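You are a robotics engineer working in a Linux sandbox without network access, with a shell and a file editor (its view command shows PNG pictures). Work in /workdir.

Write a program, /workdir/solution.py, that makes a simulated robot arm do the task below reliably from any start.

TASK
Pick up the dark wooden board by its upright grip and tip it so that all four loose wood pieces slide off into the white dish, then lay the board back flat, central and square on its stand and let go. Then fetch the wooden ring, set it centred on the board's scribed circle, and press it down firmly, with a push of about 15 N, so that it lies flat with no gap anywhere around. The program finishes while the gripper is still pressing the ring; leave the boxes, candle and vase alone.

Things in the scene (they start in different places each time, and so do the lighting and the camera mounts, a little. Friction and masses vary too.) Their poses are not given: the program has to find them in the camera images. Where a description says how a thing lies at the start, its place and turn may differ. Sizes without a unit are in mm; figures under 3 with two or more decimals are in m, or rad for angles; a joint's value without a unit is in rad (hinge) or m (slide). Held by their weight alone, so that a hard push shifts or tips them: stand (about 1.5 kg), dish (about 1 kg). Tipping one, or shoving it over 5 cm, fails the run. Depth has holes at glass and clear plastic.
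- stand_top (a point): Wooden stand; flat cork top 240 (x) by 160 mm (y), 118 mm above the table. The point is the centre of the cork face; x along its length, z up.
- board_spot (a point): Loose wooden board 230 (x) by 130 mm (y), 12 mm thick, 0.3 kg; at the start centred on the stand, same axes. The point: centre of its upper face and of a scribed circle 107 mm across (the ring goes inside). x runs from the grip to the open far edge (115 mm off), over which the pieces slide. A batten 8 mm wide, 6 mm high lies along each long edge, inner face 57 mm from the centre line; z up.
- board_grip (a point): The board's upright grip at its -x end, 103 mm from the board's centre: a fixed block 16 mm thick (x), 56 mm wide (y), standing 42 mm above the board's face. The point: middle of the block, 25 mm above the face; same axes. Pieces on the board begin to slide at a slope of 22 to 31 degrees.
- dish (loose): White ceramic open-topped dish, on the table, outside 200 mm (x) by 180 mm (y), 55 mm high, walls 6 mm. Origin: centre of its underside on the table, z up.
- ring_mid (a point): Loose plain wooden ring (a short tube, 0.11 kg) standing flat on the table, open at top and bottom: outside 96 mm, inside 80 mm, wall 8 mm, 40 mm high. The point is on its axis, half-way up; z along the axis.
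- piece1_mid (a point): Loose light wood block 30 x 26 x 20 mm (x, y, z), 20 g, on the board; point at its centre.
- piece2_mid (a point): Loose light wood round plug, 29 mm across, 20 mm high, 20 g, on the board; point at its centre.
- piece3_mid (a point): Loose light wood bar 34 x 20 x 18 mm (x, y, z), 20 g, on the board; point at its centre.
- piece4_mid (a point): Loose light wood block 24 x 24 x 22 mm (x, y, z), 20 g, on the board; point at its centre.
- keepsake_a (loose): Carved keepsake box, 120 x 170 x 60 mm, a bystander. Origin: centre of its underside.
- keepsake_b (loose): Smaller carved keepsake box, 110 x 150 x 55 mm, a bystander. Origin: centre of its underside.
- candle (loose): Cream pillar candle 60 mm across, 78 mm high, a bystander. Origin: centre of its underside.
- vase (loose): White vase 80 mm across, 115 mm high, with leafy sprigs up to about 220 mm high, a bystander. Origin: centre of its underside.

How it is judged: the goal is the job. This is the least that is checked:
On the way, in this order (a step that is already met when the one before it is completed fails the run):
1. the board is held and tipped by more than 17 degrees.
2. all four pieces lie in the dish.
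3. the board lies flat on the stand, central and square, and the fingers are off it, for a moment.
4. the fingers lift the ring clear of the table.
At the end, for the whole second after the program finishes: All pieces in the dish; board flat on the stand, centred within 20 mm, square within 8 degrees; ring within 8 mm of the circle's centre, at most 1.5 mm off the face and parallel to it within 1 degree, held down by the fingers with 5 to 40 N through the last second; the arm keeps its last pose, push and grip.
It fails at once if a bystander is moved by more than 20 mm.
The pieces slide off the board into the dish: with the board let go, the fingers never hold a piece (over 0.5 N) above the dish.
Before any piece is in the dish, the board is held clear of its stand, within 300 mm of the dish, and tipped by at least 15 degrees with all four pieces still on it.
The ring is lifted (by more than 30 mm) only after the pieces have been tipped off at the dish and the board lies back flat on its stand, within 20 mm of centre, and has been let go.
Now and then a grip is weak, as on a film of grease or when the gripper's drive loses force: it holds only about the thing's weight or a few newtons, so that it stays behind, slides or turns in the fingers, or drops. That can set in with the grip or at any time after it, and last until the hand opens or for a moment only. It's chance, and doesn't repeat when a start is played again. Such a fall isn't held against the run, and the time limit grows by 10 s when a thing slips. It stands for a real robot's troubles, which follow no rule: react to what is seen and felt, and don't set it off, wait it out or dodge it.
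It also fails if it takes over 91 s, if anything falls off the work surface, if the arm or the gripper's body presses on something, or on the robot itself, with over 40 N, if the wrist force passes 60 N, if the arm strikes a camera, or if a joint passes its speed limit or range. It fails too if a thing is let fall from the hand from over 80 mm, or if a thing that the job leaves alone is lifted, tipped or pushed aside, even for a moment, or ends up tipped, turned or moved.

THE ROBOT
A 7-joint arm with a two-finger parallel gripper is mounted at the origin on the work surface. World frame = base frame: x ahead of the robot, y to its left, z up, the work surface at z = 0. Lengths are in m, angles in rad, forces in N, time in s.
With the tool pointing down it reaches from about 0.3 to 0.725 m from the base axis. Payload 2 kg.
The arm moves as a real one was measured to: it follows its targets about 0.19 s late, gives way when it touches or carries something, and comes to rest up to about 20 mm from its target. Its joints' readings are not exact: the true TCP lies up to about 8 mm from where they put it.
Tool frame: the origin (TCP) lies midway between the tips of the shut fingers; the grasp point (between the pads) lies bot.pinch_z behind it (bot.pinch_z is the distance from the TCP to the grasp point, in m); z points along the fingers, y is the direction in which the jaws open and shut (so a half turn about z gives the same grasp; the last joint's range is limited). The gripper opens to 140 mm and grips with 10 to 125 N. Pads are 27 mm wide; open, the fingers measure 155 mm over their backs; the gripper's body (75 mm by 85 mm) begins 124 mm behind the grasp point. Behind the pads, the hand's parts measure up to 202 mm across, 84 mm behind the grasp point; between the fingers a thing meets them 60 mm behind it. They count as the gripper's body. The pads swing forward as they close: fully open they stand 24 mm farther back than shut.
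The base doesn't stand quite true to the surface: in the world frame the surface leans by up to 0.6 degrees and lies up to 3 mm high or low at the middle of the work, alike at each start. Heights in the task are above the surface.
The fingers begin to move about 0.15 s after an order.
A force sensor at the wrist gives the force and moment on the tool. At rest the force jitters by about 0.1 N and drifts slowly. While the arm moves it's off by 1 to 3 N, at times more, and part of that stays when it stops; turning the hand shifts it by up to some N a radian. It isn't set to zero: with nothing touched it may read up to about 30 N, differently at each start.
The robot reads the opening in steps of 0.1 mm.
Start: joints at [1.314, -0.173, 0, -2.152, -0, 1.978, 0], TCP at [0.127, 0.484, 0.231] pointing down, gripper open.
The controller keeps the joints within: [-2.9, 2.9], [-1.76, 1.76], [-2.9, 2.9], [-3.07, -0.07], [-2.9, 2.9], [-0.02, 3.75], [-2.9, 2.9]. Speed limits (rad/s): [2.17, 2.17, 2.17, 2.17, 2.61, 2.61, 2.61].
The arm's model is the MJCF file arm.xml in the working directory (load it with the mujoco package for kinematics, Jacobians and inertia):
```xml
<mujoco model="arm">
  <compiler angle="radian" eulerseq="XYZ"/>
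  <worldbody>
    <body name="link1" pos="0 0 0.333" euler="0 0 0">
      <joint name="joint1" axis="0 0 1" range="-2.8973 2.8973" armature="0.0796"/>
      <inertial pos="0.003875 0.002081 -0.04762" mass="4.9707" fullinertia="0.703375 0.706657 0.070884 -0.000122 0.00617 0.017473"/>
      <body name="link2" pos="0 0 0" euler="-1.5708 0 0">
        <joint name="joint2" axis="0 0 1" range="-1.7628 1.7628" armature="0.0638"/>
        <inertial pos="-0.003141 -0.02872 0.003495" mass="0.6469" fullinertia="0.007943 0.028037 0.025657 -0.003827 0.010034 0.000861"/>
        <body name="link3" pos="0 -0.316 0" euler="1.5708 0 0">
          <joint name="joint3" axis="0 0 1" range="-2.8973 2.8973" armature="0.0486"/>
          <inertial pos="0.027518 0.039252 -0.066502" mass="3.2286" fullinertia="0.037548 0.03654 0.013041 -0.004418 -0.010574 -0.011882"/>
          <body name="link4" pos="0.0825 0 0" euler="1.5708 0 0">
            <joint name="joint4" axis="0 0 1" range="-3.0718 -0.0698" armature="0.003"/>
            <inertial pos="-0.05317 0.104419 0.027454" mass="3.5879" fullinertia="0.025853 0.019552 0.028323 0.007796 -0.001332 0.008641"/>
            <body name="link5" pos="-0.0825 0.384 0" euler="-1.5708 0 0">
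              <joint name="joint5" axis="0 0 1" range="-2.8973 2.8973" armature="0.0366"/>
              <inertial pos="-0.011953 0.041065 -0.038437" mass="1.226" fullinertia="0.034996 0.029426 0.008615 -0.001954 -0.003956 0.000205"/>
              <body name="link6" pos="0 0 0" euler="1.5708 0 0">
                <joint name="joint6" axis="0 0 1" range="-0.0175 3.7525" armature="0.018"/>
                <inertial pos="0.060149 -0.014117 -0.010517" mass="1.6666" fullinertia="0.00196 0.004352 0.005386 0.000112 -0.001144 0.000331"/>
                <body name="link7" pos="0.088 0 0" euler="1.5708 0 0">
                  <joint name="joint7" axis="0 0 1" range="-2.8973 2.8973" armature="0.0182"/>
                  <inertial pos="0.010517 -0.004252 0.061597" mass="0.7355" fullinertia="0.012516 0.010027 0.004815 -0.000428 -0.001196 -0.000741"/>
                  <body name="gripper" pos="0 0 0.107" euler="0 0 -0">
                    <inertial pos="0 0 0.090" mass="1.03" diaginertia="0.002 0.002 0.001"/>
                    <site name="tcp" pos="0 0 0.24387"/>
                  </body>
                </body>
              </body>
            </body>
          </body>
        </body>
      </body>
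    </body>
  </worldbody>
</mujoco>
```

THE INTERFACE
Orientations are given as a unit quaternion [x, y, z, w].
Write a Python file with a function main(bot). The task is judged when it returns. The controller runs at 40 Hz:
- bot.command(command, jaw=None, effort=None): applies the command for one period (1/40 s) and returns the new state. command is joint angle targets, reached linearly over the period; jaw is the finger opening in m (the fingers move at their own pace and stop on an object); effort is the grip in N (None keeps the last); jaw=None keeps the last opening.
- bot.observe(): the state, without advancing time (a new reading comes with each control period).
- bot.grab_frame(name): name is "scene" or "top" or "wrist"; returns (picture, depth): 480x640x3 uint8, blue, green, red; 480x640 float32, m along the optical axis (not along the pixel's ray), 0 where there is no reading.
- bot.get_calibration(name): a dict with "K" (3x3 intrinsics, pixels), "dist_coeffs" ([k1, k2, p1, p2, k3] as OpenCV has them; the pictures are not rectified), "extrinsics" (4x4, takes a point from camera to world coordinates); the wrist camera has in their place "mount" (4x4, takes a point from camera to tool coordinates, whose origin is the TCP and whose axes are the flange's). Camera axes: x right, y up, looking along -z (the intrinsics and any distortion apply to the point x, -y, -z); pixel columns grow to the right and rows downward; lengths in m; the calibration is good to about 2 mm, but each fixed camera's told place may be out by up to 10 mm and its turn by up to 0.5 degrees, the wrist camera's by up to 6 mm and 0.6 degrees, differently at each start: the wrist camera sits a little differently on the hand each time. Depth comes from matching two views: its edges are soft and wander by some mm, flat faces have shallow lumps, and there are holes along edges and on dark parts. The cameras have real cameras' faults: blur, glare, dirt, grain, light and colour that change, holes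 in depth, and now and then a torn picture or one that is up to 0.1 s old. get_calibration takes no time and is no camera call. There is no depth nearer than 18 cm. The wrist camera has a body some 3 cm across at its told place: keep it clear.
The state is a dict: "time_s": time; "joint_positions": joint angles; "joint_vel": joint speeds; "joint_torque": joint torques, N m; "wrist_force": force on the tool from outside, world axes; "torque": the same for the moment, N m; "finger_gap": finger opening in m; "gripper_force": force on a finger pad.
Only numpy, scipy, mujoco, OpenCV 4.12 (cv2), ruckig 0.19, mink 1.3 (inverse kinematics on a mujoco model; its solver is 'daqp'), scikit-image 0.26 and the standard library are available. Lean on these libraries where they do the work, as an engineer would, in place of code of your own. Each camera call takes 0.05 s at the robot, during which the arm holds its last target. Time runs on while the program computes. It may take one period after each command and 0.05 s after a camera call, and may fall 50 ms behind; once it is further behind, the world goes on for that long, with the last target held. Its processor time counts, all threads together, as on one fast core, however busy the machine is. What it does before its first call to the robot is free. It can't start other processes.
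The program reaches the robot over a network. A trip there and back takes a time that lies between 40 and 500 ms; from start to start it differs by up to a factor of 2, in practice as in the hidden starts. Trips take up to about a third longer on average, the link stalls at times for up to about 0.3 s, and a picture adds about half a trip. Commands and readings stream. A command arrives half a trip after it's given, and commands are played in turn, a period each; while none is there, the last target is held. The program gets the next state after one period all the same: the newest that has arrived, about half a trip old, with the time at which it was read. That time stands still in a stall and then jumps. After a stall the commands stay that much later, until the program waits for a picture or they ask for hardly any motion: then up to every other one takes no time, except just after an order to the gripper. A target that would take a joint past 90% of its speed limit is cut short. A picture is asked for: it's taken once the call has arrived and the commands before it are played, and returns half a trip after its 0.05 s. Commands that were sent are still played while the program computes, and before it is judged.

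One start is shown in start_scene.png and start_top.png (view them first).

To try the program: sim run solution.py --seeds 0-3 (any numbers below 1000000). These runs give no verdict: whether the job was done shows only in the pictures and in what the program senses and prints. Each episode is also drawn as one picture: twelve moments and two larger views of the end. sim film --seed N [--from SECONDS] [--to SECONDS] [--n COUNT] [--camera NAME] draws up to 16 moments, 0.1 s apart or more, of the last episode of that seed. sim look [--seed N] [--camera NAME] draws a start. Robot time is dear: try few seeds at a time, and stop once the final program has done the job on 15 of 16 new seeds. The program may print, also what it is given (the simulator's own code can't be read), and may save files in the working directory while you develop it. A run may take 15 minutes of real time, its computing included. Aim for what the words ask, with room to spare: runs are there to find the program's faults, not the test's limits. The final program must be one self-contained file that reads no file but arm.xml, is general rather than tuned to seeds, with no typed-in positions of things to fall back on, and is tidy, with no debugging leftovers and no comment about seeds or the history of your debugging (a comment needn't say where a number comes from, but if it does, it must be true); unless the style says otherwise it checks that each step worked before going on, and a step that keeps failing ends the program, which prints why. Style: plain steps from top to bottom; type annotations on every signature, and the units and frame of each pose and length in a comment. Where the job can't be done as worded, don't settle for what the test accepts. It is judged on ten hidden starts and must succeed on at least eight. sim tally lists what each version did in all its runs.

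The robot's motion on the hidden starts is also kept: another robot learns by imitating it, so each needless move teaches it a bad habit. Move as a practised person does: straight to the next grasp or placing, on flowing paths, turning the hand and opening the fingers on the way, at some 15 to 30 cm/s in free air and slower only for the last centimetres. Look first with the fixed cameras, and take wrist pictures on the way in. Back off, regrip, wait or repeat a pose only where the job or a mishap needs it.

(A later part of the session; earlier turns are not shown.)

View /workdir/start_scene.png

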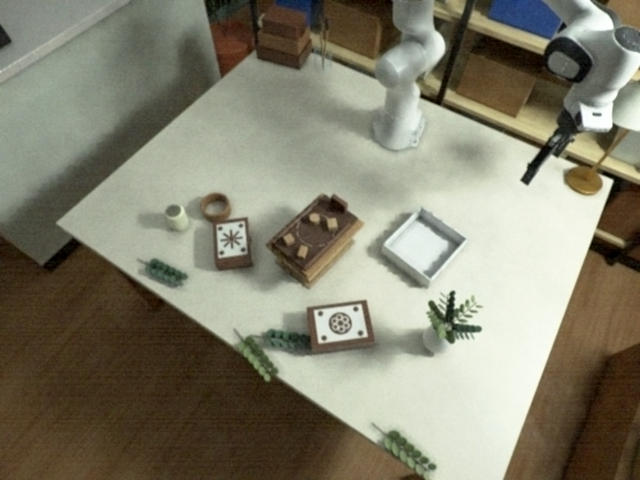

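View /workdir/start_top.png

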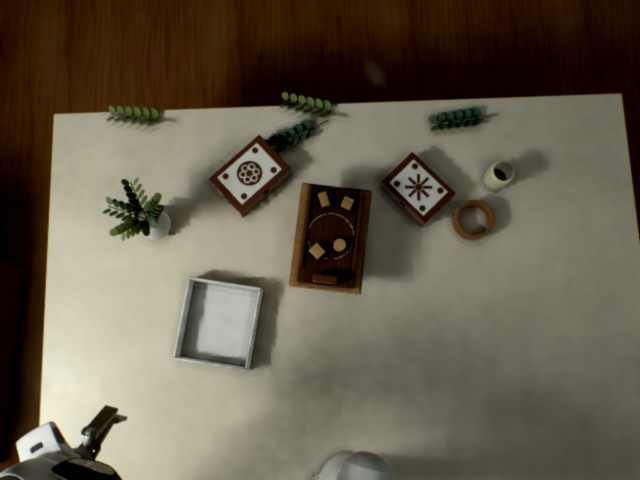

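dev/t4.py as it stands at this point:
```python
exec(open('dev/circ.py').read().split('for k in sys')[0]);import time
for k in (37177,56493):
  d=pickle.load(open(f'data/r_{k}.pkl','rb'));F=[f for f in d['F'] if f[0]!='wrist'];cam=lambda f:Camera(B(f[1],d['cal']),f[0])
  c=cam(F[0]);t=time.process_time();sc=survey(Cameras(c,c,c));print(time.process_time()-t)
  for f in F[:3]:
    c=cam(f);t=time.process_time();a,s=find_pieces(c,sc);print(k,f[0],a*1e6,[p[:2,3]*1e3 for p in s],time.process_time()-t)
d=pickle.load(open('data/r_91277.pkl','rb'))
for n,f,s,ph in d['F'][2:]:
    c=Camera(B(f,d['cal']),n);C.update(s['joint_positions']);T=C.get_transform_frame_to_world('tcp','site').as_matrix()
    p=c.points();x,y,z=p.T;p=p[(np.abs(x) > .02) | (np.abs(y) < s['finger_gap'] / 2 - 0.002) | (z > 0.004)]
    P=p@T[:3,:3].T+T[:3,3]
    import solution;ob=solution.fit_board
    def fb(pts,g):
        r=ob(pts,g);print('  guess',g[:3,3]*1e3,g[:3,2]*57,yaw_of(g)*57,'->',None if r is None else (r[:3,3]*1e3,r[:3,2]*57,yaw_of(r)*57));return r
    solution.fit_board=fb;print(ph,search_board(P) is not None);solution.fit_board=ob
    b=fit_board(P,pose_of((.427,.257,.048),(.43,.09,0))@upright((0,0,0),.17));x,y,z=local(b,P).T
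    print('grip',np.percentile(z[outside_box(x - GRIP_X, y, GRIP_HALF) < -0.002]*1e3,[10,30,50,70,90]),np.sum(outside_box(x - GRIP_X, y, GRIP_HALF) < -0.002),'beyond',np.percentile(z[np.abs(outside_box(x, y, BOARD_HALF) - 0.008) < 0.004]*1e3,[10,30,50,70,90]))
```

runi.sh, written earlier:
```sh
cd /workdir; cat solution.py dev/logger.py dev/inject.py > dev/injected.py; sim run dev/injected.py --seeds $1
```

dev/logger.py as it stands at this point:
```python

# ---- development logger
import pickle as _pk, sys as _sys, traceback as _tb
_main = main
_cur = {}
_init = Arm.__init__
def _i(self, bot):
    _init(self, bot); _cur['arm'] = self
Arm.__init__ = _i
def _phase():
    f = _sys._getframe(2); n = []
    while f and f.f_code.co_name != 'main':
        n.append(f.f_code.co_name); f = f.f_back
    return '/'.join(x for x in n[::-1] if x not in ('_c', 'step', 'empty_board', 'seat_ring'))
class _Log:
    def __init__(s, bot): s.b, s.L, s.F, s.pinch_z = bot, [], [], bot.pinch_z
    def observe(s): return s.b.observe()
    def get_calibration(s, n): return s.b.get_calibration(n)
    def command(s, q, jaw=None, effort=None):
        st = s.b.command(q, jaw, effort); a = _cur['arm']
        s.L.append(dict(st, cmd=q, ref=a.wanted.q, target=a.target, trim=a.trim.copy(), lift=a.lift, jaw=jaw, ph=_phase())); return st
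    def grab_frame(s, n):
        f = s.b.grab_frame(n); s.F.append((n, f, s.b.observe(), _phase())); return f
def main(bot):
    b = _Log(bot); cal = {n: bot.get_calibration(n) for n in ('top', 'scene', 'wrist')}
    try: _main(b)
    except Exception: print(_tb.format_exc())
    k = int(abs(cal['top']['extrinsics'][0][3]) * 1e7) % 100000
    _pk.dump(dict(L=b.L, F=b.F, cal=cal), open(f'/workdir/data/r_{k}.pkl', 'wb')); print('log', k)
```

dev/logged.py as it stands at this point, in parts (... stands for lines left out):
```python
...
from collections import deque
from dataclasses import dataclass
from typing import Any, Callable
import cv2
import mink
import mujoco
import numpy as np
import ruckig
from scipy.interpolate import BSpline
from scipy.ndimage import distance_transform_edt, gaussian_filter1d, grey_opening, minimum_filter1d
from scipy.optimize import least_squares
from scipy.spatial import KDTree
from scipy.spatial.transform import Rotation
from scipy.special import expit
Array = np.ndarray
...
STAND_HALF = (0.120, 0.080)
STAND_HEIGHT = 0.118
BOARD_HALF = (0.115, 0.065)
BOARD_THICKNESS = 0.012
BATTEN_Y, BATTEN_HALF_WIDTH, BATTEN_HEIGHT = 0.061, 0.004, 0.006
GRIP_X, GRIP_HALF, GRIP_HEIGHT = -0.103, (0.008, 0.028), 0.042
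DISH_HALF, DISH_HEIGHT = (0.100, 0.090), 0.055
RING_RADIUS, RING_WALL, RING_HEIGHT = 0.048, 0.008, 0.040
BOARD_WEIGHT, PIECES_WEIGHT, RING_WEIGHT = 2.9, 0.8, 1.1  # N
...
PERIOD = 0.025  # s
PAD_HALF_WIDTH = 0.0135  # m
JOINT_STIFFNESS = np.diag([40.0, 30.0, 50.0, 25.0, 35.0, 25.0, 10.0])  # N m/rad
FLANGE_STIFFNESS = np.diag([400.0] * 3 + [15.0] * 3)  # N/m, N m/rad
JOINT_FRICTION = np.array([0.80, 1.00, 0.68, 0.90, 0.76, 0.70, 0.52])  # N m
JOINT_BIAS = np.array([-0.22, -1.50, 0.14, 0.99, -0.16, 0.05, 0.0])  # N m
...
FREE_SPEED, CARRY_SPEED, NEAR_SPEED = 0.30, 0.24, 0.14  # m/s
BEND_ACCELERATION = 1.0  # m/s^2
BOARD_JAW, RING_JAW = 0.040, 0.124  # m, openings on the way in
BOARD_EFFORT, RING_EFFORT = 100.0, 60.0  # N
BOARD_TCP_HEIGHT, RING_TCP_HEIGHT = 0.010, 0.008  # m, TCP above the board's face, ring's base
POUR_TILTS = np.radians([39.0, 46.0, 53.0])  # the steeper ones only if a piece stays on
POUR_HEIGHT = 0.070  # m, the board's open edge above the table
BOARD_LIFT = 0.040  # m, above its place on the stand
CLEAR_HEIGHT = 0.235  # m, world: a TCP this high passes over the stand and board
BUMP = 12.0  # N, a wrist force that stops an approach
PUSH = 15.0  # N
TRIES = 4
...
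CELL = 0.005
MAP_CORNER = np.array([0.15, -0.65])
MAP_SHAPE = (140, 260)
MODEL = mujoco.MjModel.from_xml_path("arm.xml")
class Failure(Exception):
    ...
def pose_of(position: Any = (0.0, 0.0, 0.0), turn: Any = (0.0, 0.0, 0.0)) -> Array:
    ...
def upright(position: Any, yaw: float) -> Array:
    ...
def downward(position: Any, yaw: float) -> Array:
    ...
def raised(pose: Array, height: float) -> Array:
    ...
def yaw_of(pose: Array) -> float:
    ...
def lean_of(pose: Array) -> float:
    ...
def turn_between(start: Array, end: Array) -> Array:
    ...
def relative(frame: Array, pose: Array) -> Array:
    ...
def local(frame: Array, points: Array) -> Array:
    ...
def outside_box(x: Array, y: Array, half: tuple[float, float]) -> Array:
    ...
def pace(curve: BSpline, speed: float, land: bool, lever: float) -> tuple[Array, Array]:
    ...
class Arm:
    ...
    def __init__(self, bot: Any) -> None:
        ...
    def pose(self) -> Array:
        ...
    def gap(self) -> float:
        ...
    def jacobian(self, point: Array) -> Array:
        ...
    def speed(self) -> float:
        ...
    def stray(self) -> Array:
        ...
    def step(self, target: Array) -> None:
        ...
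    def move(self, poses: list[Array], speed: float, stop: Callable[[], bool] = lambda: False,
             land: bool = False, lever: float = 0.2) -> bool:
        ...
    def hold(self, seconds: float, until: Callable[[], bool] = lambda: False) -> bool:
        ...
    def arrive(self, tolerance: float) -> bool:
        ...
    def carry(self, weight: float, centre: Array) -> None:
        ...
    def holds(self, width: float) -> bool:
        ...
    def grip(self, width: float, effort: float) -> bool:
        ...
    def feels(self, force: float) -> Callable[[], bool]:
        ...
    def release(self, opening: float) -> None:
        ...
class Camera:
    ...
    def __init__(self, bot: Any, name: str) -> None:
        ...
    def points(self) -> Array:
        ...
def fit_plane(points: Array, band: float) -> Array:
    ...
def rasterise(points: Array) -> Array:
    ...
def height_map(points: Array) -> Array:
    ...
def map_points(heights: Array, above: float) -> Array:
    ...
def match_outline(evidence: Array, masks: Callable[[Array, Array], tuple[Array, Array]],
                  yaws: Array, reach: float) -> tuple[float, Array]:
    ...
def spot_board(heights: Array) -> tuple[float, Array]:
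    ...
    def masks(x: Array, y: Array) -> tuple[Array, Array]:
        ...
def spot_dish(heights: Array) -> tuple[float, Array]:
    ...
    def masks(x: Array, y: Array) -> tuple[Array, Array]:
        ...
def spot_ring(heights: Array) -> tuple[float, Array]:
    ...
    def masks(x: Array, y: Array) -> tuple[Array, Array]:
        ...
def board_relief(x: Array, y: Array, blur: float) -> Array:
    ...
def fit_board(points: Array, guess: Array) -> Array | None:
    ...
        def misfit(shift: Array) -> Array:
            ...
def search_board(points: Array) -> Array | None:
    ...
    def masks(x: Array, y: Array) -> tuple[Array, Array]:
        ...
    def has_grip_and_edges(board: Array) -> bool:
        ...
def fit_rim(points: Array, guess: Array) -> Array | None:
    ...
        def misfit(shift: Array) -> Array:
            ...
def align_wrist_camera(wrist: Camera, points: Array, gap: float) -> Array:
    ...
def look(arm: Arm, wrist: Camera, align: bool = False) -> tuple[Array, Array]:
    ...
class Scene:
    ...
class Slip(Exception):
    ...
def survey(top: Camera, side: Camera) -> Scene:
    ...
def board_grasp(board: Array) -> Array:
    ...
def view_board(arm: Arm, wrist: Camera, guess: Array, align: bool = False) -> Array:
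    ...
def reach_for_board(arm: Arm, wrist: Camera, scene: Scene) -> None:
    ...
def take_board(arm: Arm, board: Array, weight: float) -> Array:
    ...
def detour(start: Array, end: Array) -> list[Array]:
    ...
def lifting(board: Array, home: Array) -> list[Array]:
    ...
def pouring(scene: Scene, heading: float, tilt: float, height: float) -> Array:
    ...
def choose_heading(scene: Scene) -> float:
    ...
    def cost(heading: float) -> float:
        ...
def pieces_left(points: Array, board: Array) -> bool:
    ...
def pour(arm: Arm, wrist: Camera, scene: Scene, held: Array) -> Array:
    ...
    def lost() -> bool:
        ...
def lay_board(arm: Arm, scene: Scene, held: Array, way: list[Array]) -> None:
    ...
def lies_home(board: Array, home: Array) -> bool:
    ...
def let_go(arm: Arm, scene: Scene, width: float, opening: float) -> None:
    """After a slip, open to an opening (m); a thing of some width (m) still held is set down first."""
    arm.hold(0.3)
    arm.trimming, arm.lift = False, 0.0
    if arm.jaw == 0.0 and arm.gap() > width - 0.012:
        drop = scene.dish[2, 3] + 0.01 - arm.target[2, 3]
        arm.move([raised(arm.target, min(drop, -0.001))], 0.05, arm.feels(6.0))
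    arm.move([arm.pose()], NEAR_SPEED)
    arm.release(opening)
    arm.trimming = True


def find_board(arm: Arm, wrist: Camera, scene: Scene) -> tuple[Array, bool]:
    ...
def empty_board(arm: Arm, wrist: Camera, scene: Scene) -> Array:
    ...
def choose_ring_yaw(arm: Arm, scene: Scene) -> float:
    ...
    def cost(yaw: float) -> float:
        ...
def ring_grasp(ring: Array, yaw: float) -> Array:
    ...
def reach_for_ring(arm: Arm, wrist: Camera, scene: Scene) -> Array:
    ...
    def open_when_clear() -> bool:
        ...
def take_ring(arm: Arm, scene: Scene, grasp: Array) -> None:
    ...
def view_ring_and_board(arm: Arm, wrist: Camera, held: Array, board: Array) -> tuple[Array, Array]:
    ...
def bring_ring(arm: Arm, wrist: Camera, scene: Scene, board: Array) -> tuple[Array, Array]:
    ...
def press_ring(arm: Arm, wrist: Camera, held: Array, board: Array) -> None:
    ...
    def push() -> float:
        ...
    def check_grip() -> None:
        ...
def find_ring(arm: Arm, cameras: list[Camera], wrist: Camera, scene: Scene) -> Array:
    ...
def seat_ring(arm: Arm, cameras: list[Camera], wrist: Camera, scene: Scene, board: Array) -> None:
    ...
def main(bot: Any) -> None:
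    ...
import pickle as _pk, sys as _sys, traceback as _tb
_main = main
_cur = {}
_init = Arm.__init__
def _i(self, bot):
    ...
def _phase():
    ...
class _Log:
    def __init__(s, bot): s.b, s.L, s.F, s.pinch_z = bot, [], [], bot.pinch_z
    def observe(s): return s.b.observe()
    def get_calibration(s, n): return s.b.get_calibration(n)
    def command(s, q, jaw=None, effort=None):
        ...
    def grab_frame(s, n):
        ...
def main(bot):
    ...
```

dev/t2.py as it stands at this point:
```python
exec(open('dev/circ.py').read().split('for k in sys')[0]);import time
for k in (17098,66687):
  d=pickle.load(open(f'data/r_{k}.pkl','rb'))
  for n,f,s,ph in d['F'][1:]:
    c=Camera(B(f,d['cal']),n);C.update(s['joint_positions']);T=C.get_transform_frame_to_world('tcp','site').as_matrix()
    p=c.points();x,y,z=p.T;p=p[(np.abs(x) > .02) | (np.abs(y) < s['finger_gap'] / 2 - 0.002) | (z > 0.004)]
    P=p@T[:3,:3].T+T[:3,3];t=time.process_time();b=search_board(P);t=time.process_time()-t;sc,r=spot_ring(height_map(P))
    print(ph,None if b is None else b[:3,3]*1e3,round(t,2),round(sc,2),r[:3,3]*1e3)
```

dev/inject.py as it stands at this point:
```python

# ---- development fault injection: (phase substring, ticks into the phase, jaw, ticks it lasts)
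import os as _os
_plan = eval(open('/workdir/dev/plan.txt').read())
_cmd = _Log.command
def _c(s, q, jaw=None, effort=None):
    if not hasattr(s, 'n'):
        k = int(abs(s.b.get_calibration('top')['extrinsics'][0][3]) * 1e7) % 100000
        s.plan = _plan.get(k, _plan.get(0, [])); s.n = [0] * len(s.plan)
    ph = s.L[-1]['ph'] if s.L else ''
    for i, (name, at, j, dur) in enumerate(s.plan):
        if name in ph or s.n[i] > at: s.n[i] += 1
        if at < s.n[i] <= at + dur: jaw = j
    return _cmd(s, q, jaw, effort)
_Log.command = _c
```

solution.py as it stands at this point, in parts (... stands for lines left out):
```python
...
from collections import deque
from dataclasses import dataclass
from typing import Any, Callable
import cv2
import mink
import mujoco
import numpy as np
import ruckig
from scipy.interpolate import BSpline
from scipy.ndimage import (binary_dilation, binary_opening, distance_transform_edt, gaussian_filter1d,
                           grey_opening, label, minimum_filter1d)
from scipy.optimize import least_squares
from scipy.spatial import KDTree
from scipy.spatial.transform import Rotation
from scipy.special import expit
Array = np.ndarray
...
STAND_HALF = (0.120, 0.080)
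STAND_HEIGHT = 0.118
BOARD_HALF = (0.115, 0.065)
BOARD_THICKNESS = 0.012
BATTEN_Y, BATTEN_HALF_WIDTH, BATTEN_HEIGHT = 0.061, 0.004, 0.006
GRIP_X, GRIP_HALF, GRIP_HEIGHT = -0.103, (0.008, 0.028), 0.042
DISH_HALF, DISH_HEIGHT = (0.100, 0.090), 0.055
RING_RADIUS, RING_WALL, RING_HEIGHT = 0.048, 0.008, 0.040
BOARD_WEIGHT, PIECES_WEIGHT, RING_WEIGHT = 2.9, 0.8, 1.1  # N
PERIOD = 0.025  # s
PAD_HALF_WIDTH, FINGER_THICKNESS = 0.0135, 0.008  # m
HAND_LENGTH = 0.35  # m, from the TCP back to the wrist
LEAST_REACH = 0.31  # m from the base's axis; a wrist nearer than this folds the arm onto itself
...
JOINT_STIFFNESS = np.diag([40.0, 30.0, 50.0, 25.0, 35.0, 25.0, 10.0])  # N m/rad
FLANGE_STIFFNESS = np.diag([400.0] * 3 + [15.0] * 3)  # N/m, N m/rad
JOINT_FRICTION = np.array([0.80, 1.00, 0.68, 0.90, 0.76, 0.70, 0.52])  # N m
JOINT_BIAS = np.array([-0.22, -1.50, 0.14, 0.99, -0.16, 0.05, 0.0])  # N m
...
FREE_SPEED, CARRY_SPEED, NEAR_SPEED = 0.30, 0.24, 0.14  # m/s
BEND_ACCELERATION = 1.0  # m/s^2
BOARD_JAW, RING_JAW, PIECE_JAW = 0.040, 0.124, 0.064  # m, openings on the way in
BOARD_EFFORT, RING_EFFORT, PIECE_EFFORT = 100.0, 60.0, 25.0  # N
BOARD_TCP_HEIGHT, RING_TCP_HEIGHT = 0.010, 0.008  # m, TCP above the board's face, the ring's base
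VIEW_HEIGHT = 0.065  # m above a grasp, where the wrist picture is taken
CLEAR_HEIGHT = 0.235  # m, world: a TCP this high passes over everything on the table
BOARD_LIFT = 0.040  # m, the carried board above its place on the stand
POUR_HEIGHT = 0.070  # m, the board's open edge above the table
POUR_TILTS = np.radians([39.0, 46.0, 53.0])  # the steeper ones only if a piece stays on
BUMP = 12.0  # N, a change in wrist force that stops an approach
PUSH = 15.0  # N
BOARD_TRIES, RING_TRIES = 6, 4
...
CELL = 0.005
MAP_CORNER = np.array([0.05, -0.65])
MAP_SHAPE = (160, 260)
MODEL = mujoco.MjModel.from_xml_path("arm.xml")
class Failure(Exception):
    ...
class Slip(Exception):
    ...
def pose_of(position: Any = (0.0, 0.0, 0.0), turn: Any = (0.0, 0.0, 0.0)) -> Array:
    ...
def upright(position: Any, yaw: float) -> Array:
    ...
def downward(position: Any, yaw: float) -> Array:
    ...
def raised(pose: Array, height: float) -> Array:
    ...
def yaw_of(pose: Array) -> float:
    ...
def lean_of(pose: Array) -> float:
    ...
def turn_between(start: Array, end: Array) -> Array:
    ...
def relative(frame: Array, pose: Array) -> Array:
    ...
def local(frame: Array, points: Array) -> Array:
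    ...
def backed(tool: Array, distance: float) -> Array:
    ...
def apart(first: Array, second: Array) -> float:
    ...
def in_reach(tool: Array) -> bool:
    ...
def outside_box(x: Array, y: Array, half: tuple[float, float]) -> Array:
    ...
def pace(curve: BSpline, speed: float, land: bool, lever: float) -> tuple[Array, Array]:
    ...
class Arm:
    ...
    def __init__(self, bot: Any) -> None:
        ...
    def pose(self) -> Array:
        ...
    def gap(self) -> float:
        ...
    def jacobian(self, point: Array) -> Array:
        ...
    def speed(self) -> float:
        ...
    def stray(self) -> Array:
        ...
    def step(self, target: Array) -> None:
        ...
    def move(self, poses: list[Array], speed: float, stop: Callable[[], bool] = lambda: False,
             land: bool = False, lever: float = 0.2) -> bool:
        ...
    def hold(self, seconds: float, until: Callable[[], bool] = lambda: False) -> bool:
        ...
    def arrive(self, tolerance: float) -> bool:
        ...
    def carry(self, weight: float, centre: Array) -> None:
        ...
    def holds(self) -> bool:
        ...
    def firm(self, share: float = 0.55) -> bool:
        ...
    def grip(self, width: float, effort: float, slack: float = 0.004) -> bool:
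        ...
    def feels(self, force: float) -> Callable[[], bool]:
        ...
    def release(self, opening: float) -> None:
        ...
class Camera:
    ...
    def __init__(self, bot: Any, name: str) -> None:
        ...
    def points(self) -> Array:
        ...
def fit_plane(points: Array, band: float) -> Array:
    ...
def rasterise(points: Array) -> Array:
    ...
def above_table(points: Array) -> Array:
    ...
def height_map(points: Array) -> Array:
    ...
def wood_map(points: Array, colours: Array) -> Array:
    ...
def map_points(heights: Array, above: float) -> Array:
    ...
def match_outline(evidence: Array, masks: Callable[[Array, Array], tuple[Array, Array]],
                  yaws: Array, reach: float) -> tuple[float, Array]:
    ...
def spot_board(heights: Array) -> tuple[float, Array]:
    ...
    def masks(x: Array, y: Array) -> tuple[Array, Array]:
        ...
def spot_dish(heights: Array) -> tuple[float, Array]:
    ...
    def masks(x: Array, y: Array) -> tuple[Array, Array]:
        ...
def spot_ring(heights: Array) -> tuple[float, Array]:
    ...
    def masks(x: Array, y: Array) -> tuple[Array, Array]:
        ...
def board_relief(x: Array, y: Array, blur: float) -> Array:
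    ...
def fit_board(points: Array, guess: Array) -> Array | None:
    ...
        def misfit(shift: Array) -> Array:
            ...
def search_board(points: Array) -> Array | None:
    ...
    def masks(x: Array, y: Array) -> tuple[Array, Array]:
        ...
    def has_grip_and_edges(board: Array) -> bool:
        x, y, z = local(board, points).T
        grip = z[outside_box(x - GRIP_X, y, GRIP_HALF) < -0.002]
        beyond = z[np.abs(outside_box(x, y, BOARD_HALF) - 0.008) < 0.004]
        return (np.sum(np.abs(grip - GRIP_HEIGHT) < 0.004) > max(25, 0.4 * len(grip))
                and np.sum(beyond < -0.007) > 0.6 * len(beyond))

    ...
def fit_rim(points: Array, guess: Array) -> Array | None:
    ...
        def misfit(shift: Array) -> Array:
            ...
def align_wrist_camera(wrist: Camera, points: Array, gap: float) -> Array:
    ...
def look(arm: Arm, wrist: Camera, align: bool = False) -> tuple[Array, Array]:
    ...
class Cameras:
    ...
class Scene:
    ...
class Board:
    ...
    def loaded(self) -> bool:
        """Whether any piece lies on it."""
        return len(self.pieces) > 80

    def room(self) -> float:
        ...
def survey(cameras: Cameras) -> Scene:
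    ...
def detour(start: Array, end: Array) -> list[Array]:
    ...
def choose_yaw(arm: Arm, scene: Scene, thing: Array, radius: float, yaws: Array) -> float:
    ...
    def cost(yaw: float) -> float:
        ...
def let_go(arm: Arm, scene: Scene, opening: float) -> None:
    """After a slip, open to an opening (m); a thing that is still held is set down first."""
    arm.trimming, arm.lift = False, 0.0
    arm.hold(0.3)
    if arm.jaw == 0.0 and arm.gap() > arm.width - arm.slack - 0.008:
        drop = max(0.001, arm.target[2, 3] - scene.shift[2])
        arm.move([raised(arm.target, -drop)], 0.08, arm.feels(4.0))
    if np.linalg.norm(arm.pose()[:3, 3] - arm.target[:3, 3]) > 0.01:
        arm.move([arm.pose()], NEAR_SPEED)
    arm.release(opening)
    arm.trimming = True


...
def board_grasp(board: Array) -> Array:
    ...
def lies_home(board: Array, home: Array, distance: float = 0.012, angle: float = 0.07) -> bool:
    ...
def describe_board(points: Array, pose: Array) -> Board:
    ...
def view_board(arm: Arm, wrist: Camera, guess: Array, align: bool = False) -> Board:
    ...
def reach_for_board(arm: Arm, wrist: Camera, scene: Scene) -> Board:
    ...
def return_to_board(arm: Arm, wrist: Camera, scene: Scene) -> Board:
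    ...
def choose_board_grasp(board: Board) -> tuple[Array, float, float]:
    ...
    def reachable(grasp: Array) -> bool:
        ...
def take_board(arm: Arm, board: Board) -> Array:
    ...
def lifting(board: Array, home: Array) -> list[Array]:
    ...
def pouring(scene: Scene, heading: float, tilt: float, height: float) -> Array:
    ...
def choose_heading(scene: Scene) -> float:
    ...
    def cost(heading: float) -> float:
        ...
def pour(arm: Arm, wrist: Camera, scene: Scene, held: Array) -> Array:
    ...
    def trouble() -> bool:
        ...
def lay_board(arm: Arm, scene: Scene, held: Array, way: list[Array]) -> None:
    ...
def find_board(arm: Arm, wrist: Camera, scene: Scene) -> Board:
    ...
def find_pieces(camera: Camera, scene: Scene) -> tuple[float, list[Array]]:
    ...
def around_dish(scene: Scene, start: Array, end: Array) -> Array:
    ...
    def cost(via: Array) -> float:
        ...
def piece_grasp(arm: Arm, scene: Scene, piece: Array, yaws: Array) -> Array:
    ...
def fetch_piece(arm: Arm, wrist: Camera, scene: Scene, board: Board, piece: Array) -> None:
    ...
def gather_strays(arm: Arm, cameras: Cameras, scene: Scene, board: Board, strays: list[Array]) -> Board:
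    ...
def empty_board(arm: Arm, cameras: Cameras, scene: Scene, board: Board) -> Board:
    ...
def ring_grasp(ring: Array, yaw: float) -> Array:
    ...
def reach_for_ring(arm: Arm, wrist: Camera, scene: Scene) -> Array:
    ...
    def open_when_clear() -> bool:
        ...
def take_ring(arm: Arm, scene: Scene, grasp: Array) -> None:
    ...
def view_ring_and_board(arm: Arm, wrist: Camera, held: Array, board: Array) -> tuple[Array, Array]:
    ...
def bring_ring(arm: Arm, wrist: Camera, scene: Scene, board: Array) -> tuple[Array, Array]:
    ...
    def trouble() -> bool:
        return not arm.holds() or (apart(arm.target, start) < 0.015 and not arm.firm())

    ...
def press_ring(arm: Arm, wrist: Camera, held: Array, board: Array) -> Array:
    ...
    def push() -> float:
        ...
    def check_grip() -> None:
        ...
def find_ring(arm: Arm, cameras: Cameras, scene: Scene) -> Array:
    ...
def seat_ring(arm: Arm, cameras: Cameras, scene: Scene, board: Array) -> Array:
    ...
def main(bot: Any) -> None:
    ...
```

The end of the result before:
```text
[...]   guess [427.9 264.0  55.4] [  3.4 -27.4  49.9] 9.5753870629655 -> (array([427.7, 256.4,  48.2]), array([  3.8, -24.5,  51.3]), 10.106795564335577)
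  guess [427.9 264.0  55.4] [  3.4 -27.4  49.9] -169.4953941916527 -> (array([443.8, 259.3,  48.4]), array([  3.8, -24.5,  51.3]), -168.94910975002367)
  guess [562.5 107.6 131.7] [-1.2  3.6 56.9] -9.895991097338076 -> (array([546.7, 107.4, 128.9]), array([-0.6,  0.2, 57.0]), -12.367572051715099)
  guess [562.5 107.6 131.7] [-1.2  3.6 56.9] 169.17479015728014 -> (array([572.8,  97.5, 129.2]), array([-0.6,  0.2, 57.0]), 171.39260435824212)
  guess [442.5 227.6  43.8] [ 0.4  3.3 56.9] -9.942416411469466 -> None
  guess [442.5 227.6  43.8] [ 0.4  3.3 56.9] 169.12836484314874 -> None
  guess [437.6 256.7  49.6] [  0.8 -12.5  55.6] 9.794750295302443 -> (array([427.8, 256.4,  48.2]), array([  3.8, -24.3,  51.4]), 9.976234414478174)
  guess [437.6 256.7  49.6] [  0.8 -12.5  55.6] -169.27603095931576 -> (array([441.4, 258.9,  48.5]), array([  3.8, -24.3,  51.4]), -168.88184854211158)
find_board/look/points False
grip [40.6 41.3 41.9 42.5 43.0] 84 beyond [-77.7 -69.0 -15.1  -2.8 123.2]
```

```bash
cd /workdir; python - <<'E'
s=open('solution.py').read()
s=s.replace("beyond = z[np.abs(outside_box(x, y, BOARD_HALF) - 0.008) < 0.004]","beyond = z[(np.abs(outside_box(x, y, BOARD_HALF) - 0.008) < 0.004) & (z < 0.06)]").replace("> 0.6 * len(beyond)","> 0.5 * len(beyond)")
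open('solution.py','w').write(s)
E
sed -i 's/except Exception: print/except BaseException: print/' dev/logger.py
OMP_NUM_THREADS=1 python dev/t4.py | grep look; OMP_NUM_THREADS=1 python dev/t2.py;  bash dev/runi.sh 5-8;python - <<'E'
import cv2,numpy as np,glob,os
f=sorted(glob.glob('pics/film*'),key=os.path.getmtime)[-4:]
cv2.imwrite('dev/m.png',np.vstack([cv2.imread(k)[675:] for k in sorted(f)]))
E
```

View /workdir/dev/m.png

```text
find_board/look/points True
find_board/look/points True
reach_for_board/view_board/look/points [544.7  55.9 132.9] 0.09 0.4 [477.5  52.5 129.8]
pour/look/points [ 380.9 -185.3  138.5] 0.08 0.3 [247.5 -72.5 152.5]
view_board/look/points [538.4  55.3 132.4] 0.08 0.36 [ 557.5 -137.5    5.1]
take_ring/look/points None 0.5 0.94 [597.5 352.5   0.2]
bring_ring/look/points [540.6  50.6 132.7] 0.08 0.78 [542.5  57.5 129.7]
press_ring/look/points [539.7  51.3 132.2] 0.08 0.88 [537.5  52.5 130.1]
reach_for_board/view_board/look/points [627.3 -45.8 129.8] 0.08 0.38 [ 517.5 -212.5    5.3]
pour/look/points [ 401.9 -173.1  137.6] 0.08 0.31 [502.5  62.5  -1.2]
view_board/look/points [623.1 -46.5 129.4] 0.09 0.41 [ 517.5 -212.5    5.3]
take_ring/look/points None 0.29 0.94 [382.5 247.5   0.1]
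bring_ring/look/points [621.7 -49.3 130.0] 0.08 0.79 [622.5 -37.5 130.0]
press_ring/look/points None 0.61 0.88 [622.5 -47.5 130.2]
seed 5: ran (32.83 s, 0.26 s of it while the program computed)
  peaks (forces smoothed over 0.04 s; joint_speed as a share of its limit): {'wrist_N': 15.36, 'joint_speed': 0.65}
  printed:
    DEV dish 3925 0 board vs home [ 0.8 -0.8 -0.3] [0.  0.  0.2] 31
    the grip on the ring is weak or lost
    ring 1.0 mm off centre, -0.4 mm off the face, leaning 0.3 degrees, pushed with 14.6 N
    done
    log 37177
seed 6: ran (46.69 s, 0.45 s of it while the program computed)
  peaks (forces smoothed over 0.04 s; joint_speed as a share of its limit): {'wrist_N': 26.26, 'joint_speed': 0.64}
  printed:
    the board slipped out of the fingers
    DEV dish 475 0 board vs home [2.  3.  0.1] [-0.1 -0.   0.2] 1983
    DEV dish 5375 0 board vs home [ 0.9  0.1 -0.2] [-0.   0.  -0.1] 19
    the grip on the ring does not bear the push
    ring 1.8 mm off centre, -0.4 mm off the face, leaning 0.3 degrees, pushed with 15.3 N
    done
    log 91277
seed 7: ran (40.52 s, 0.43 s of it while the program computed)
  peaks (forces smoothed over 0.04 s; joint_speed as a share of its limit): {'wrist_N': 15.09, 'joint_speed': 0.54}
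  printed:
    the board slipped out of the fingers
    DEV dish 8950 0 board vs home [-1.1  5.9  0.2] [-0.1 -0.1  3.1] 21
    the grip on the ring is weak or lost
    ring 1.4 mm off centre, -0.4 mm off the face, leaning 0.3 degrees, pushed with 15.2 N
    done
    log 74653
seed 8: ran (57.97 s, 0.46 s of it while the program computed)
  peaks (forces smoothed over 0.04 s; joint_speed as a share of its limit): {'wrist_N': 14.99, 'joint_speed': 0.56}
  printed:
    the board slipped out of the fingers
    DEV dish 350 1 board vs home [8.5 4.9 0.5] [ 0.1 -0.   2. ] 583
    fetching a piece from the table at [ 0.17 -0.31]
    DEV dish 4500 0 board vs home [0.8 0.6 0.2] [0.1 0.  0.1] 24
    ring 2.1 mm off centre, -0.4 mm off the face, leaning 0.3 degrees, pushed with 14.9 N
    done
    log 56493
seed 5 drawn, picture: /workdir/pics/film_36_5.png
seed 6 drawn, picture: /workdir/pics/film_36_6.png
seed 7 drawn, picture: /workdir/pics/film_36_7.png
seed 8 drawn, picture: /workdir/pics/film_36_8.png
4 run
```

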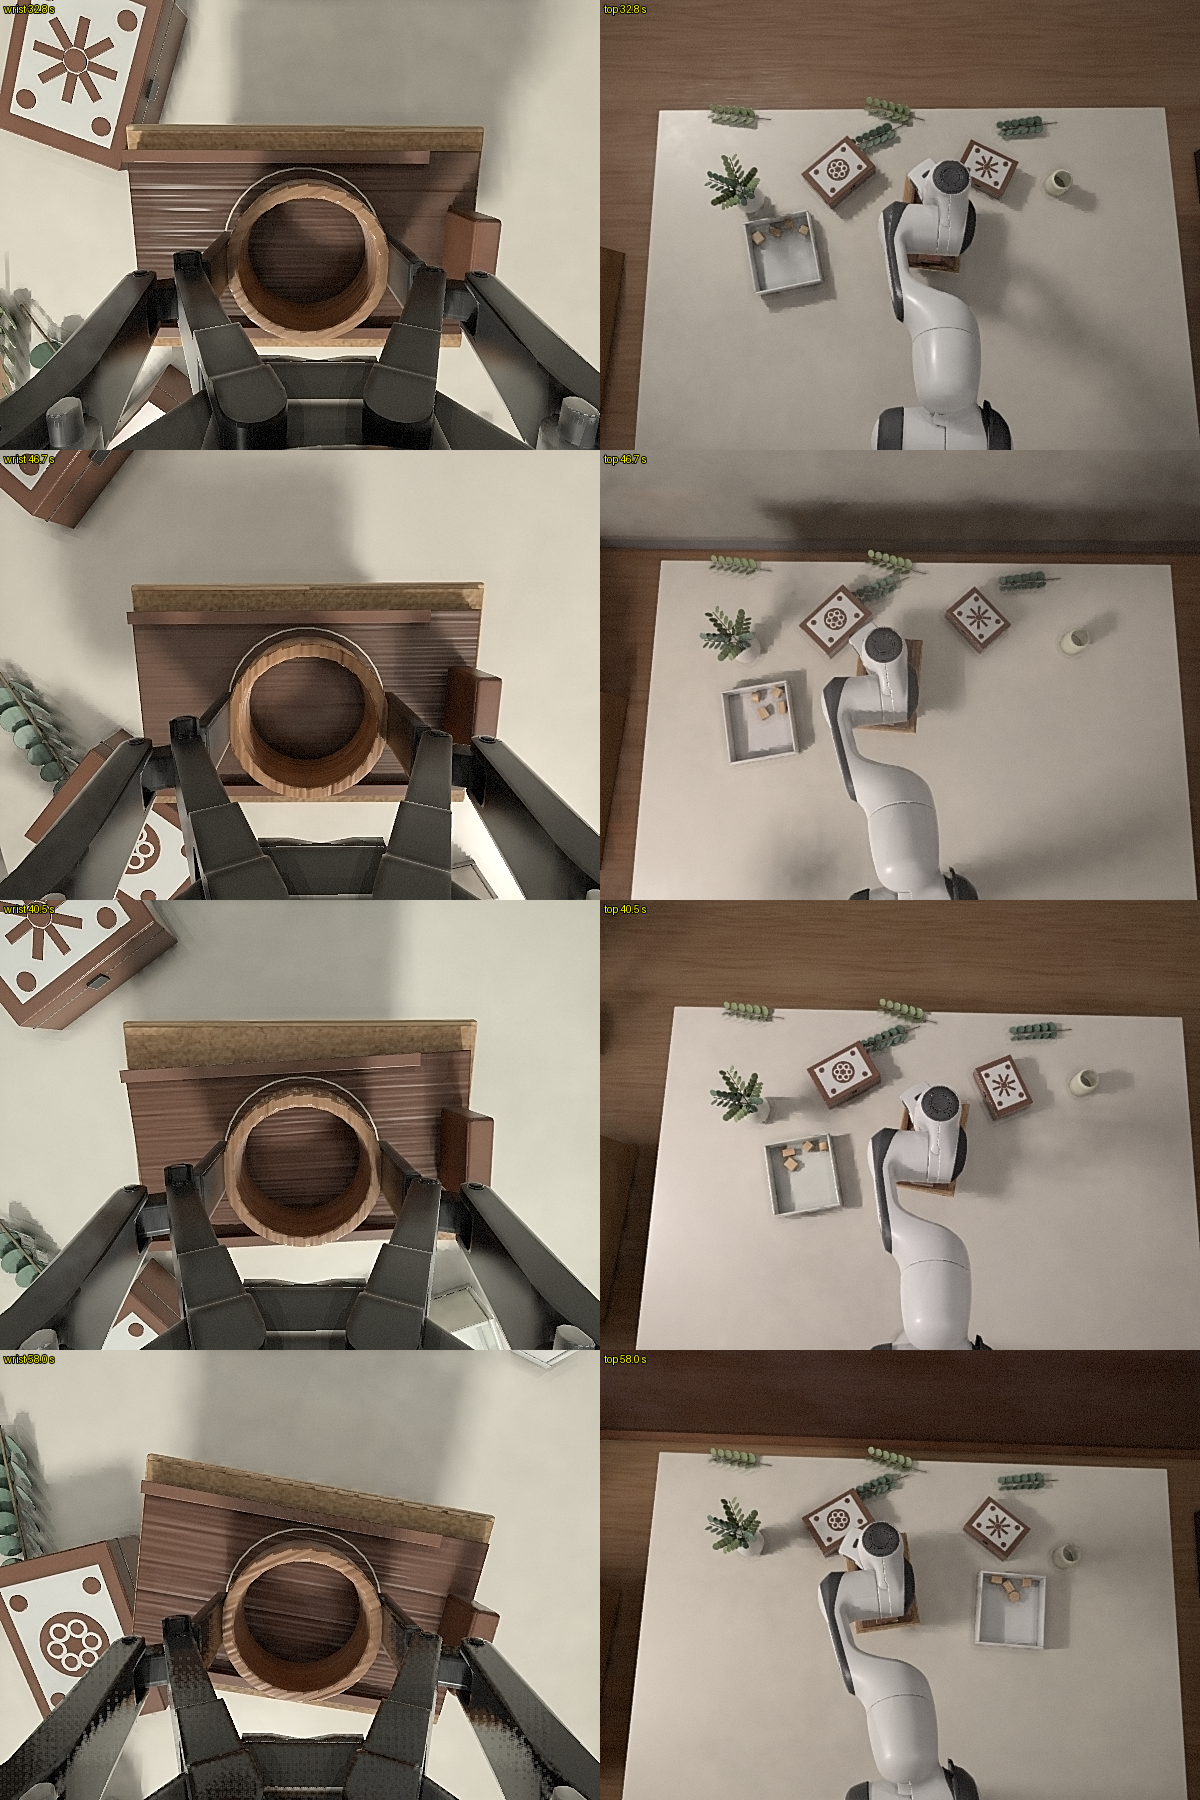

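```bash
cd /workdir; python - <<'E'
s=open('solution.py').read()
def R(a,b):
    global s
    assert s.count(a)==1,(a,s.count(a));s=s.replace(a,b)
R("(apart(arm.target, start) < 0.015 and not arm.firm())","(arm.pose()[2, 3] < start[2, 3] + 0.02 and not arm.firm())")
R("arm.feels(4.0)","arm.feels(6.0)")
R("len(self.pieces) > 80","len(self.pieces) > 100")
open('solution.py','w').write(s)
E
cat > dev/spike.py <<'E'
import pickle,sys,numpy as np
for k in sys.argv[1:]:
    L=pickle.load(open(f'data/r_{k}.pkl','rb'))['L'];f0=L[0]['wrist_force'];m={}
    for l in L:
        f=np.linalg.norm(l['wrist_force']-f0)
        if f>m.get(l['ph'],(7,))[0]:m[l['ph']]=(round(float(f)),round(l['time_s'],1))
    print(k,m,'q range',np.round(np.min([l['joint_positions'] for l in L],0),2)[[2,3,6]],np.round(np.max([l['joint_positions'] for l in L],0),2)[[2,3,6]])
E
python dev/spike.py 37177 91277 74653 56493
cat > dev/inject.py <<'E'

# ---- development fault injection: (phase substring, ticks into the phase, jaw or effort, ticks it lasts)
_plan = eval(open('/workdir/dev/plan.txt').read())
_cmd = _Log.command
def _c(s, q, jaw=None, effort=None):
    if not hasattr(s, 'n'):
        k = int(abs(s.b.get_calibration('top')['extrinsics'][0][3]) * 1e7) % 100000
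        s.plan = _plan.get(k, _plan.get(0, [])); s.n = [0] * len(s.plan)
    ph = s.L[-1]['ph'] if s.L else ''
    for i, (name, at, j, dur) in enumerate(s.plan):
        if name in ph or s.n[i] > at: s.n[i] += 1
        if at < s.n[i] <= at + dur:
            if j < 1: jaw = j
            elif jaw == 0: effort = j
            else: s.n[i] = 10 ** 6
    return _cmd(s, q, jaw, effort)
_Log.command = _c
E
echo "{67006:[('pour',5,10,999),('bring_ring',4,10,999)], 9225:[('pour',60,10,999),('press_ring',50,10,999)], 85954:[('pour',135,.022,6)]}" > dev/plan.txt; bash dev/runi.sh 9-11; python dev/spike.py 67006 9225 85954
cat > dev/ends.py <<'E'
import cv2,numpy as np,glob,os,sys
n=int(sys.argv[1]);f=sorted(sorted(glob.glob('pics/film*'),key=os.path.getmtime)[-n:]);ims=[]
for k in f:
    im=cv2.imread(k)[675:].copy();im=np.hstack([im[:,90:530],im[90:360,690:1110].repeat(1,0) if 0 else cv2.resize(im[100:370,690:1110],(700,450))]);cv2.putText(im,k,(5,440),0,.7,(0,0,255),2);ims.append(cv2.resize(im,None,fx=.85,fy=.85))
if n%2:ims.append(ims[0]*0)
cv2.imwrite('dev/m.png',np.vstack([np.hstack(ims[i:i+2]) for i in range(0,len(ims),2)]))
E
python dev/ends.py 3
```

View /workdir/dev/m.png

```text
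37177 {'take_board/grip/hold': (8, 5.2), 'pour/move': (7, 5.4), 'press_ring': (15, 31.1), 'press_ring/hold': (16, 31.4)} q range [-0.01 -2.51 -2.06] [ 0.01 -1.44  0.  ]
91277 {'take_board/grip/hold': (8, 12.1), 'lay_board/move': (7, 13.6), 'lay_board/hold': (7, 15.5), 'press_ring': (15, 45.0), 'find_ring/let_go/hold': (14, 35.7), 'find_ring/let_go/move': (27, 37.0), 'take_ring/grip/hold': (9, 41.8), 'press_ring/hold': (15, 45.3)} q range [-0.01 -2.79 -2.06] [ 0.  -1.5  0. ]
74653 {'take_board/grip/hold': (17, 5.0), 'lay_board/move': (10, 20.4), 'take_ring/grip/hold': (18, 28.3), 'find_ring/let_go/release/hold': (12, 31.6), 'press_ring': (15, 38.9), 'press_ring/hold': (15, 39.1)} q range [-0.01 -2.94 -1.97] [ 0.01 -1.59  0.46]
56493 {'take_board/grip/hold': (9, 14.9), 'lay_board/move': (7, 15.6), 'lay_board/hold': (15, 18.6), 'press_ring': (15, 56.1), 'press_ring/hold': (15, 56.4)} q range [-0.01 -2.99 -2.48] [ 0.   -1.54  0.  ]
seed 9: ran (25.87 s, 0.23 s of it while the program computed)
  peaks (forces smoothed over 0.04 s; joint_speed as a share of its limit): {'wrist_N': 14.98, 'joint_speed': 0.43}
  printed:
    DEV dish 3750 0 board vs home [ 1.3  0.3 -0.6] [ 0.   0.  -0.3] 21
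    ring 2.7 mm off centre, -0.4 mm off the face, leaning 0.2 degrees, pushed with 15.1 N
    done
    log 67006
seed 10: ran (26.88 s, 0.24 s of it while the program computed)
  peaks (forces smoothed over 0.04 s; joint_speed as a share of its limit): {'wrist_N': 14.81, 'joint_speed': 0.38}
  printed:
    DEV dish 3750 0 board vs home [ 1.7  0.3 -0.9] [0.1 0.1 0. ] 26
    ring 1.0 mm off centre, -0.4 mm off the face, leaning 0.3 degrees, pushed with 14.8 N
    done
    log 9225
seed 11: ran (47.58 s, 0.42 s of it while the program computed)
  peaks (forces smoothed over 0.04 s; joint_speed as a share of its limit): {'wrist_N': 15.27, 'joint_speed': 0.58}
  printed:
    the board slipped out of the fingers
    DEV dish 2225 0 board vs home [-6.   2.6  0.5] [ 0.  -0.1  1.4] 347
    DEV dish 2575 0 board vs home [1.1 0.1 0.4] [ 0.1 -0.  -0.2] 32
    ring 0.1 mm off centre, -0.2 mm off the face, leaning 0.3 degrees, pushed with 15.0 N
    done
    log 85954
seed 9 drawn, picture: /workdir/pics/film_39_9.png
seed 10 drawn, picture: /workdir/pics/film_39_10.png
seed 11 drawn, picture: /workdir/pics/film_39_11.png
3 run
67006 {'take_board/grip/hold': (12, 5.0), 'lay_board/move': (16, 14.0), 'take_ring/grip/hold': (20, 19.0), 'bring_ring/move': (9, 19.1), 'press_ring': (15, 24.2), 'press_ring/hold': (15, 24.5)} q range [-0.01 -2.67 -1.77] [ 0.01 -1.86  0.  ]
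9225 {'take_board/grip/hold': (11, 5.3), 'take_ring/grip/hold': (9, 19.6), 'press_ring': (15, 24.5), 'press_ring/hold': (15, 25.4)} q range [-0.01 -2.74 -2.05] [ 0.   -1.95  0.  ]
85954 {'take_board/grip/hold': (16, 26.0), 'pour/move': (14, 9.5), 'lay_board/move': (8, 16.4), 'press_ring': (15, 45.8), 'press_ring/hold': (15, 46.1)} q range [-0.01 -2.9  -2.08] [ 0.01 -0.87  0.72]
```

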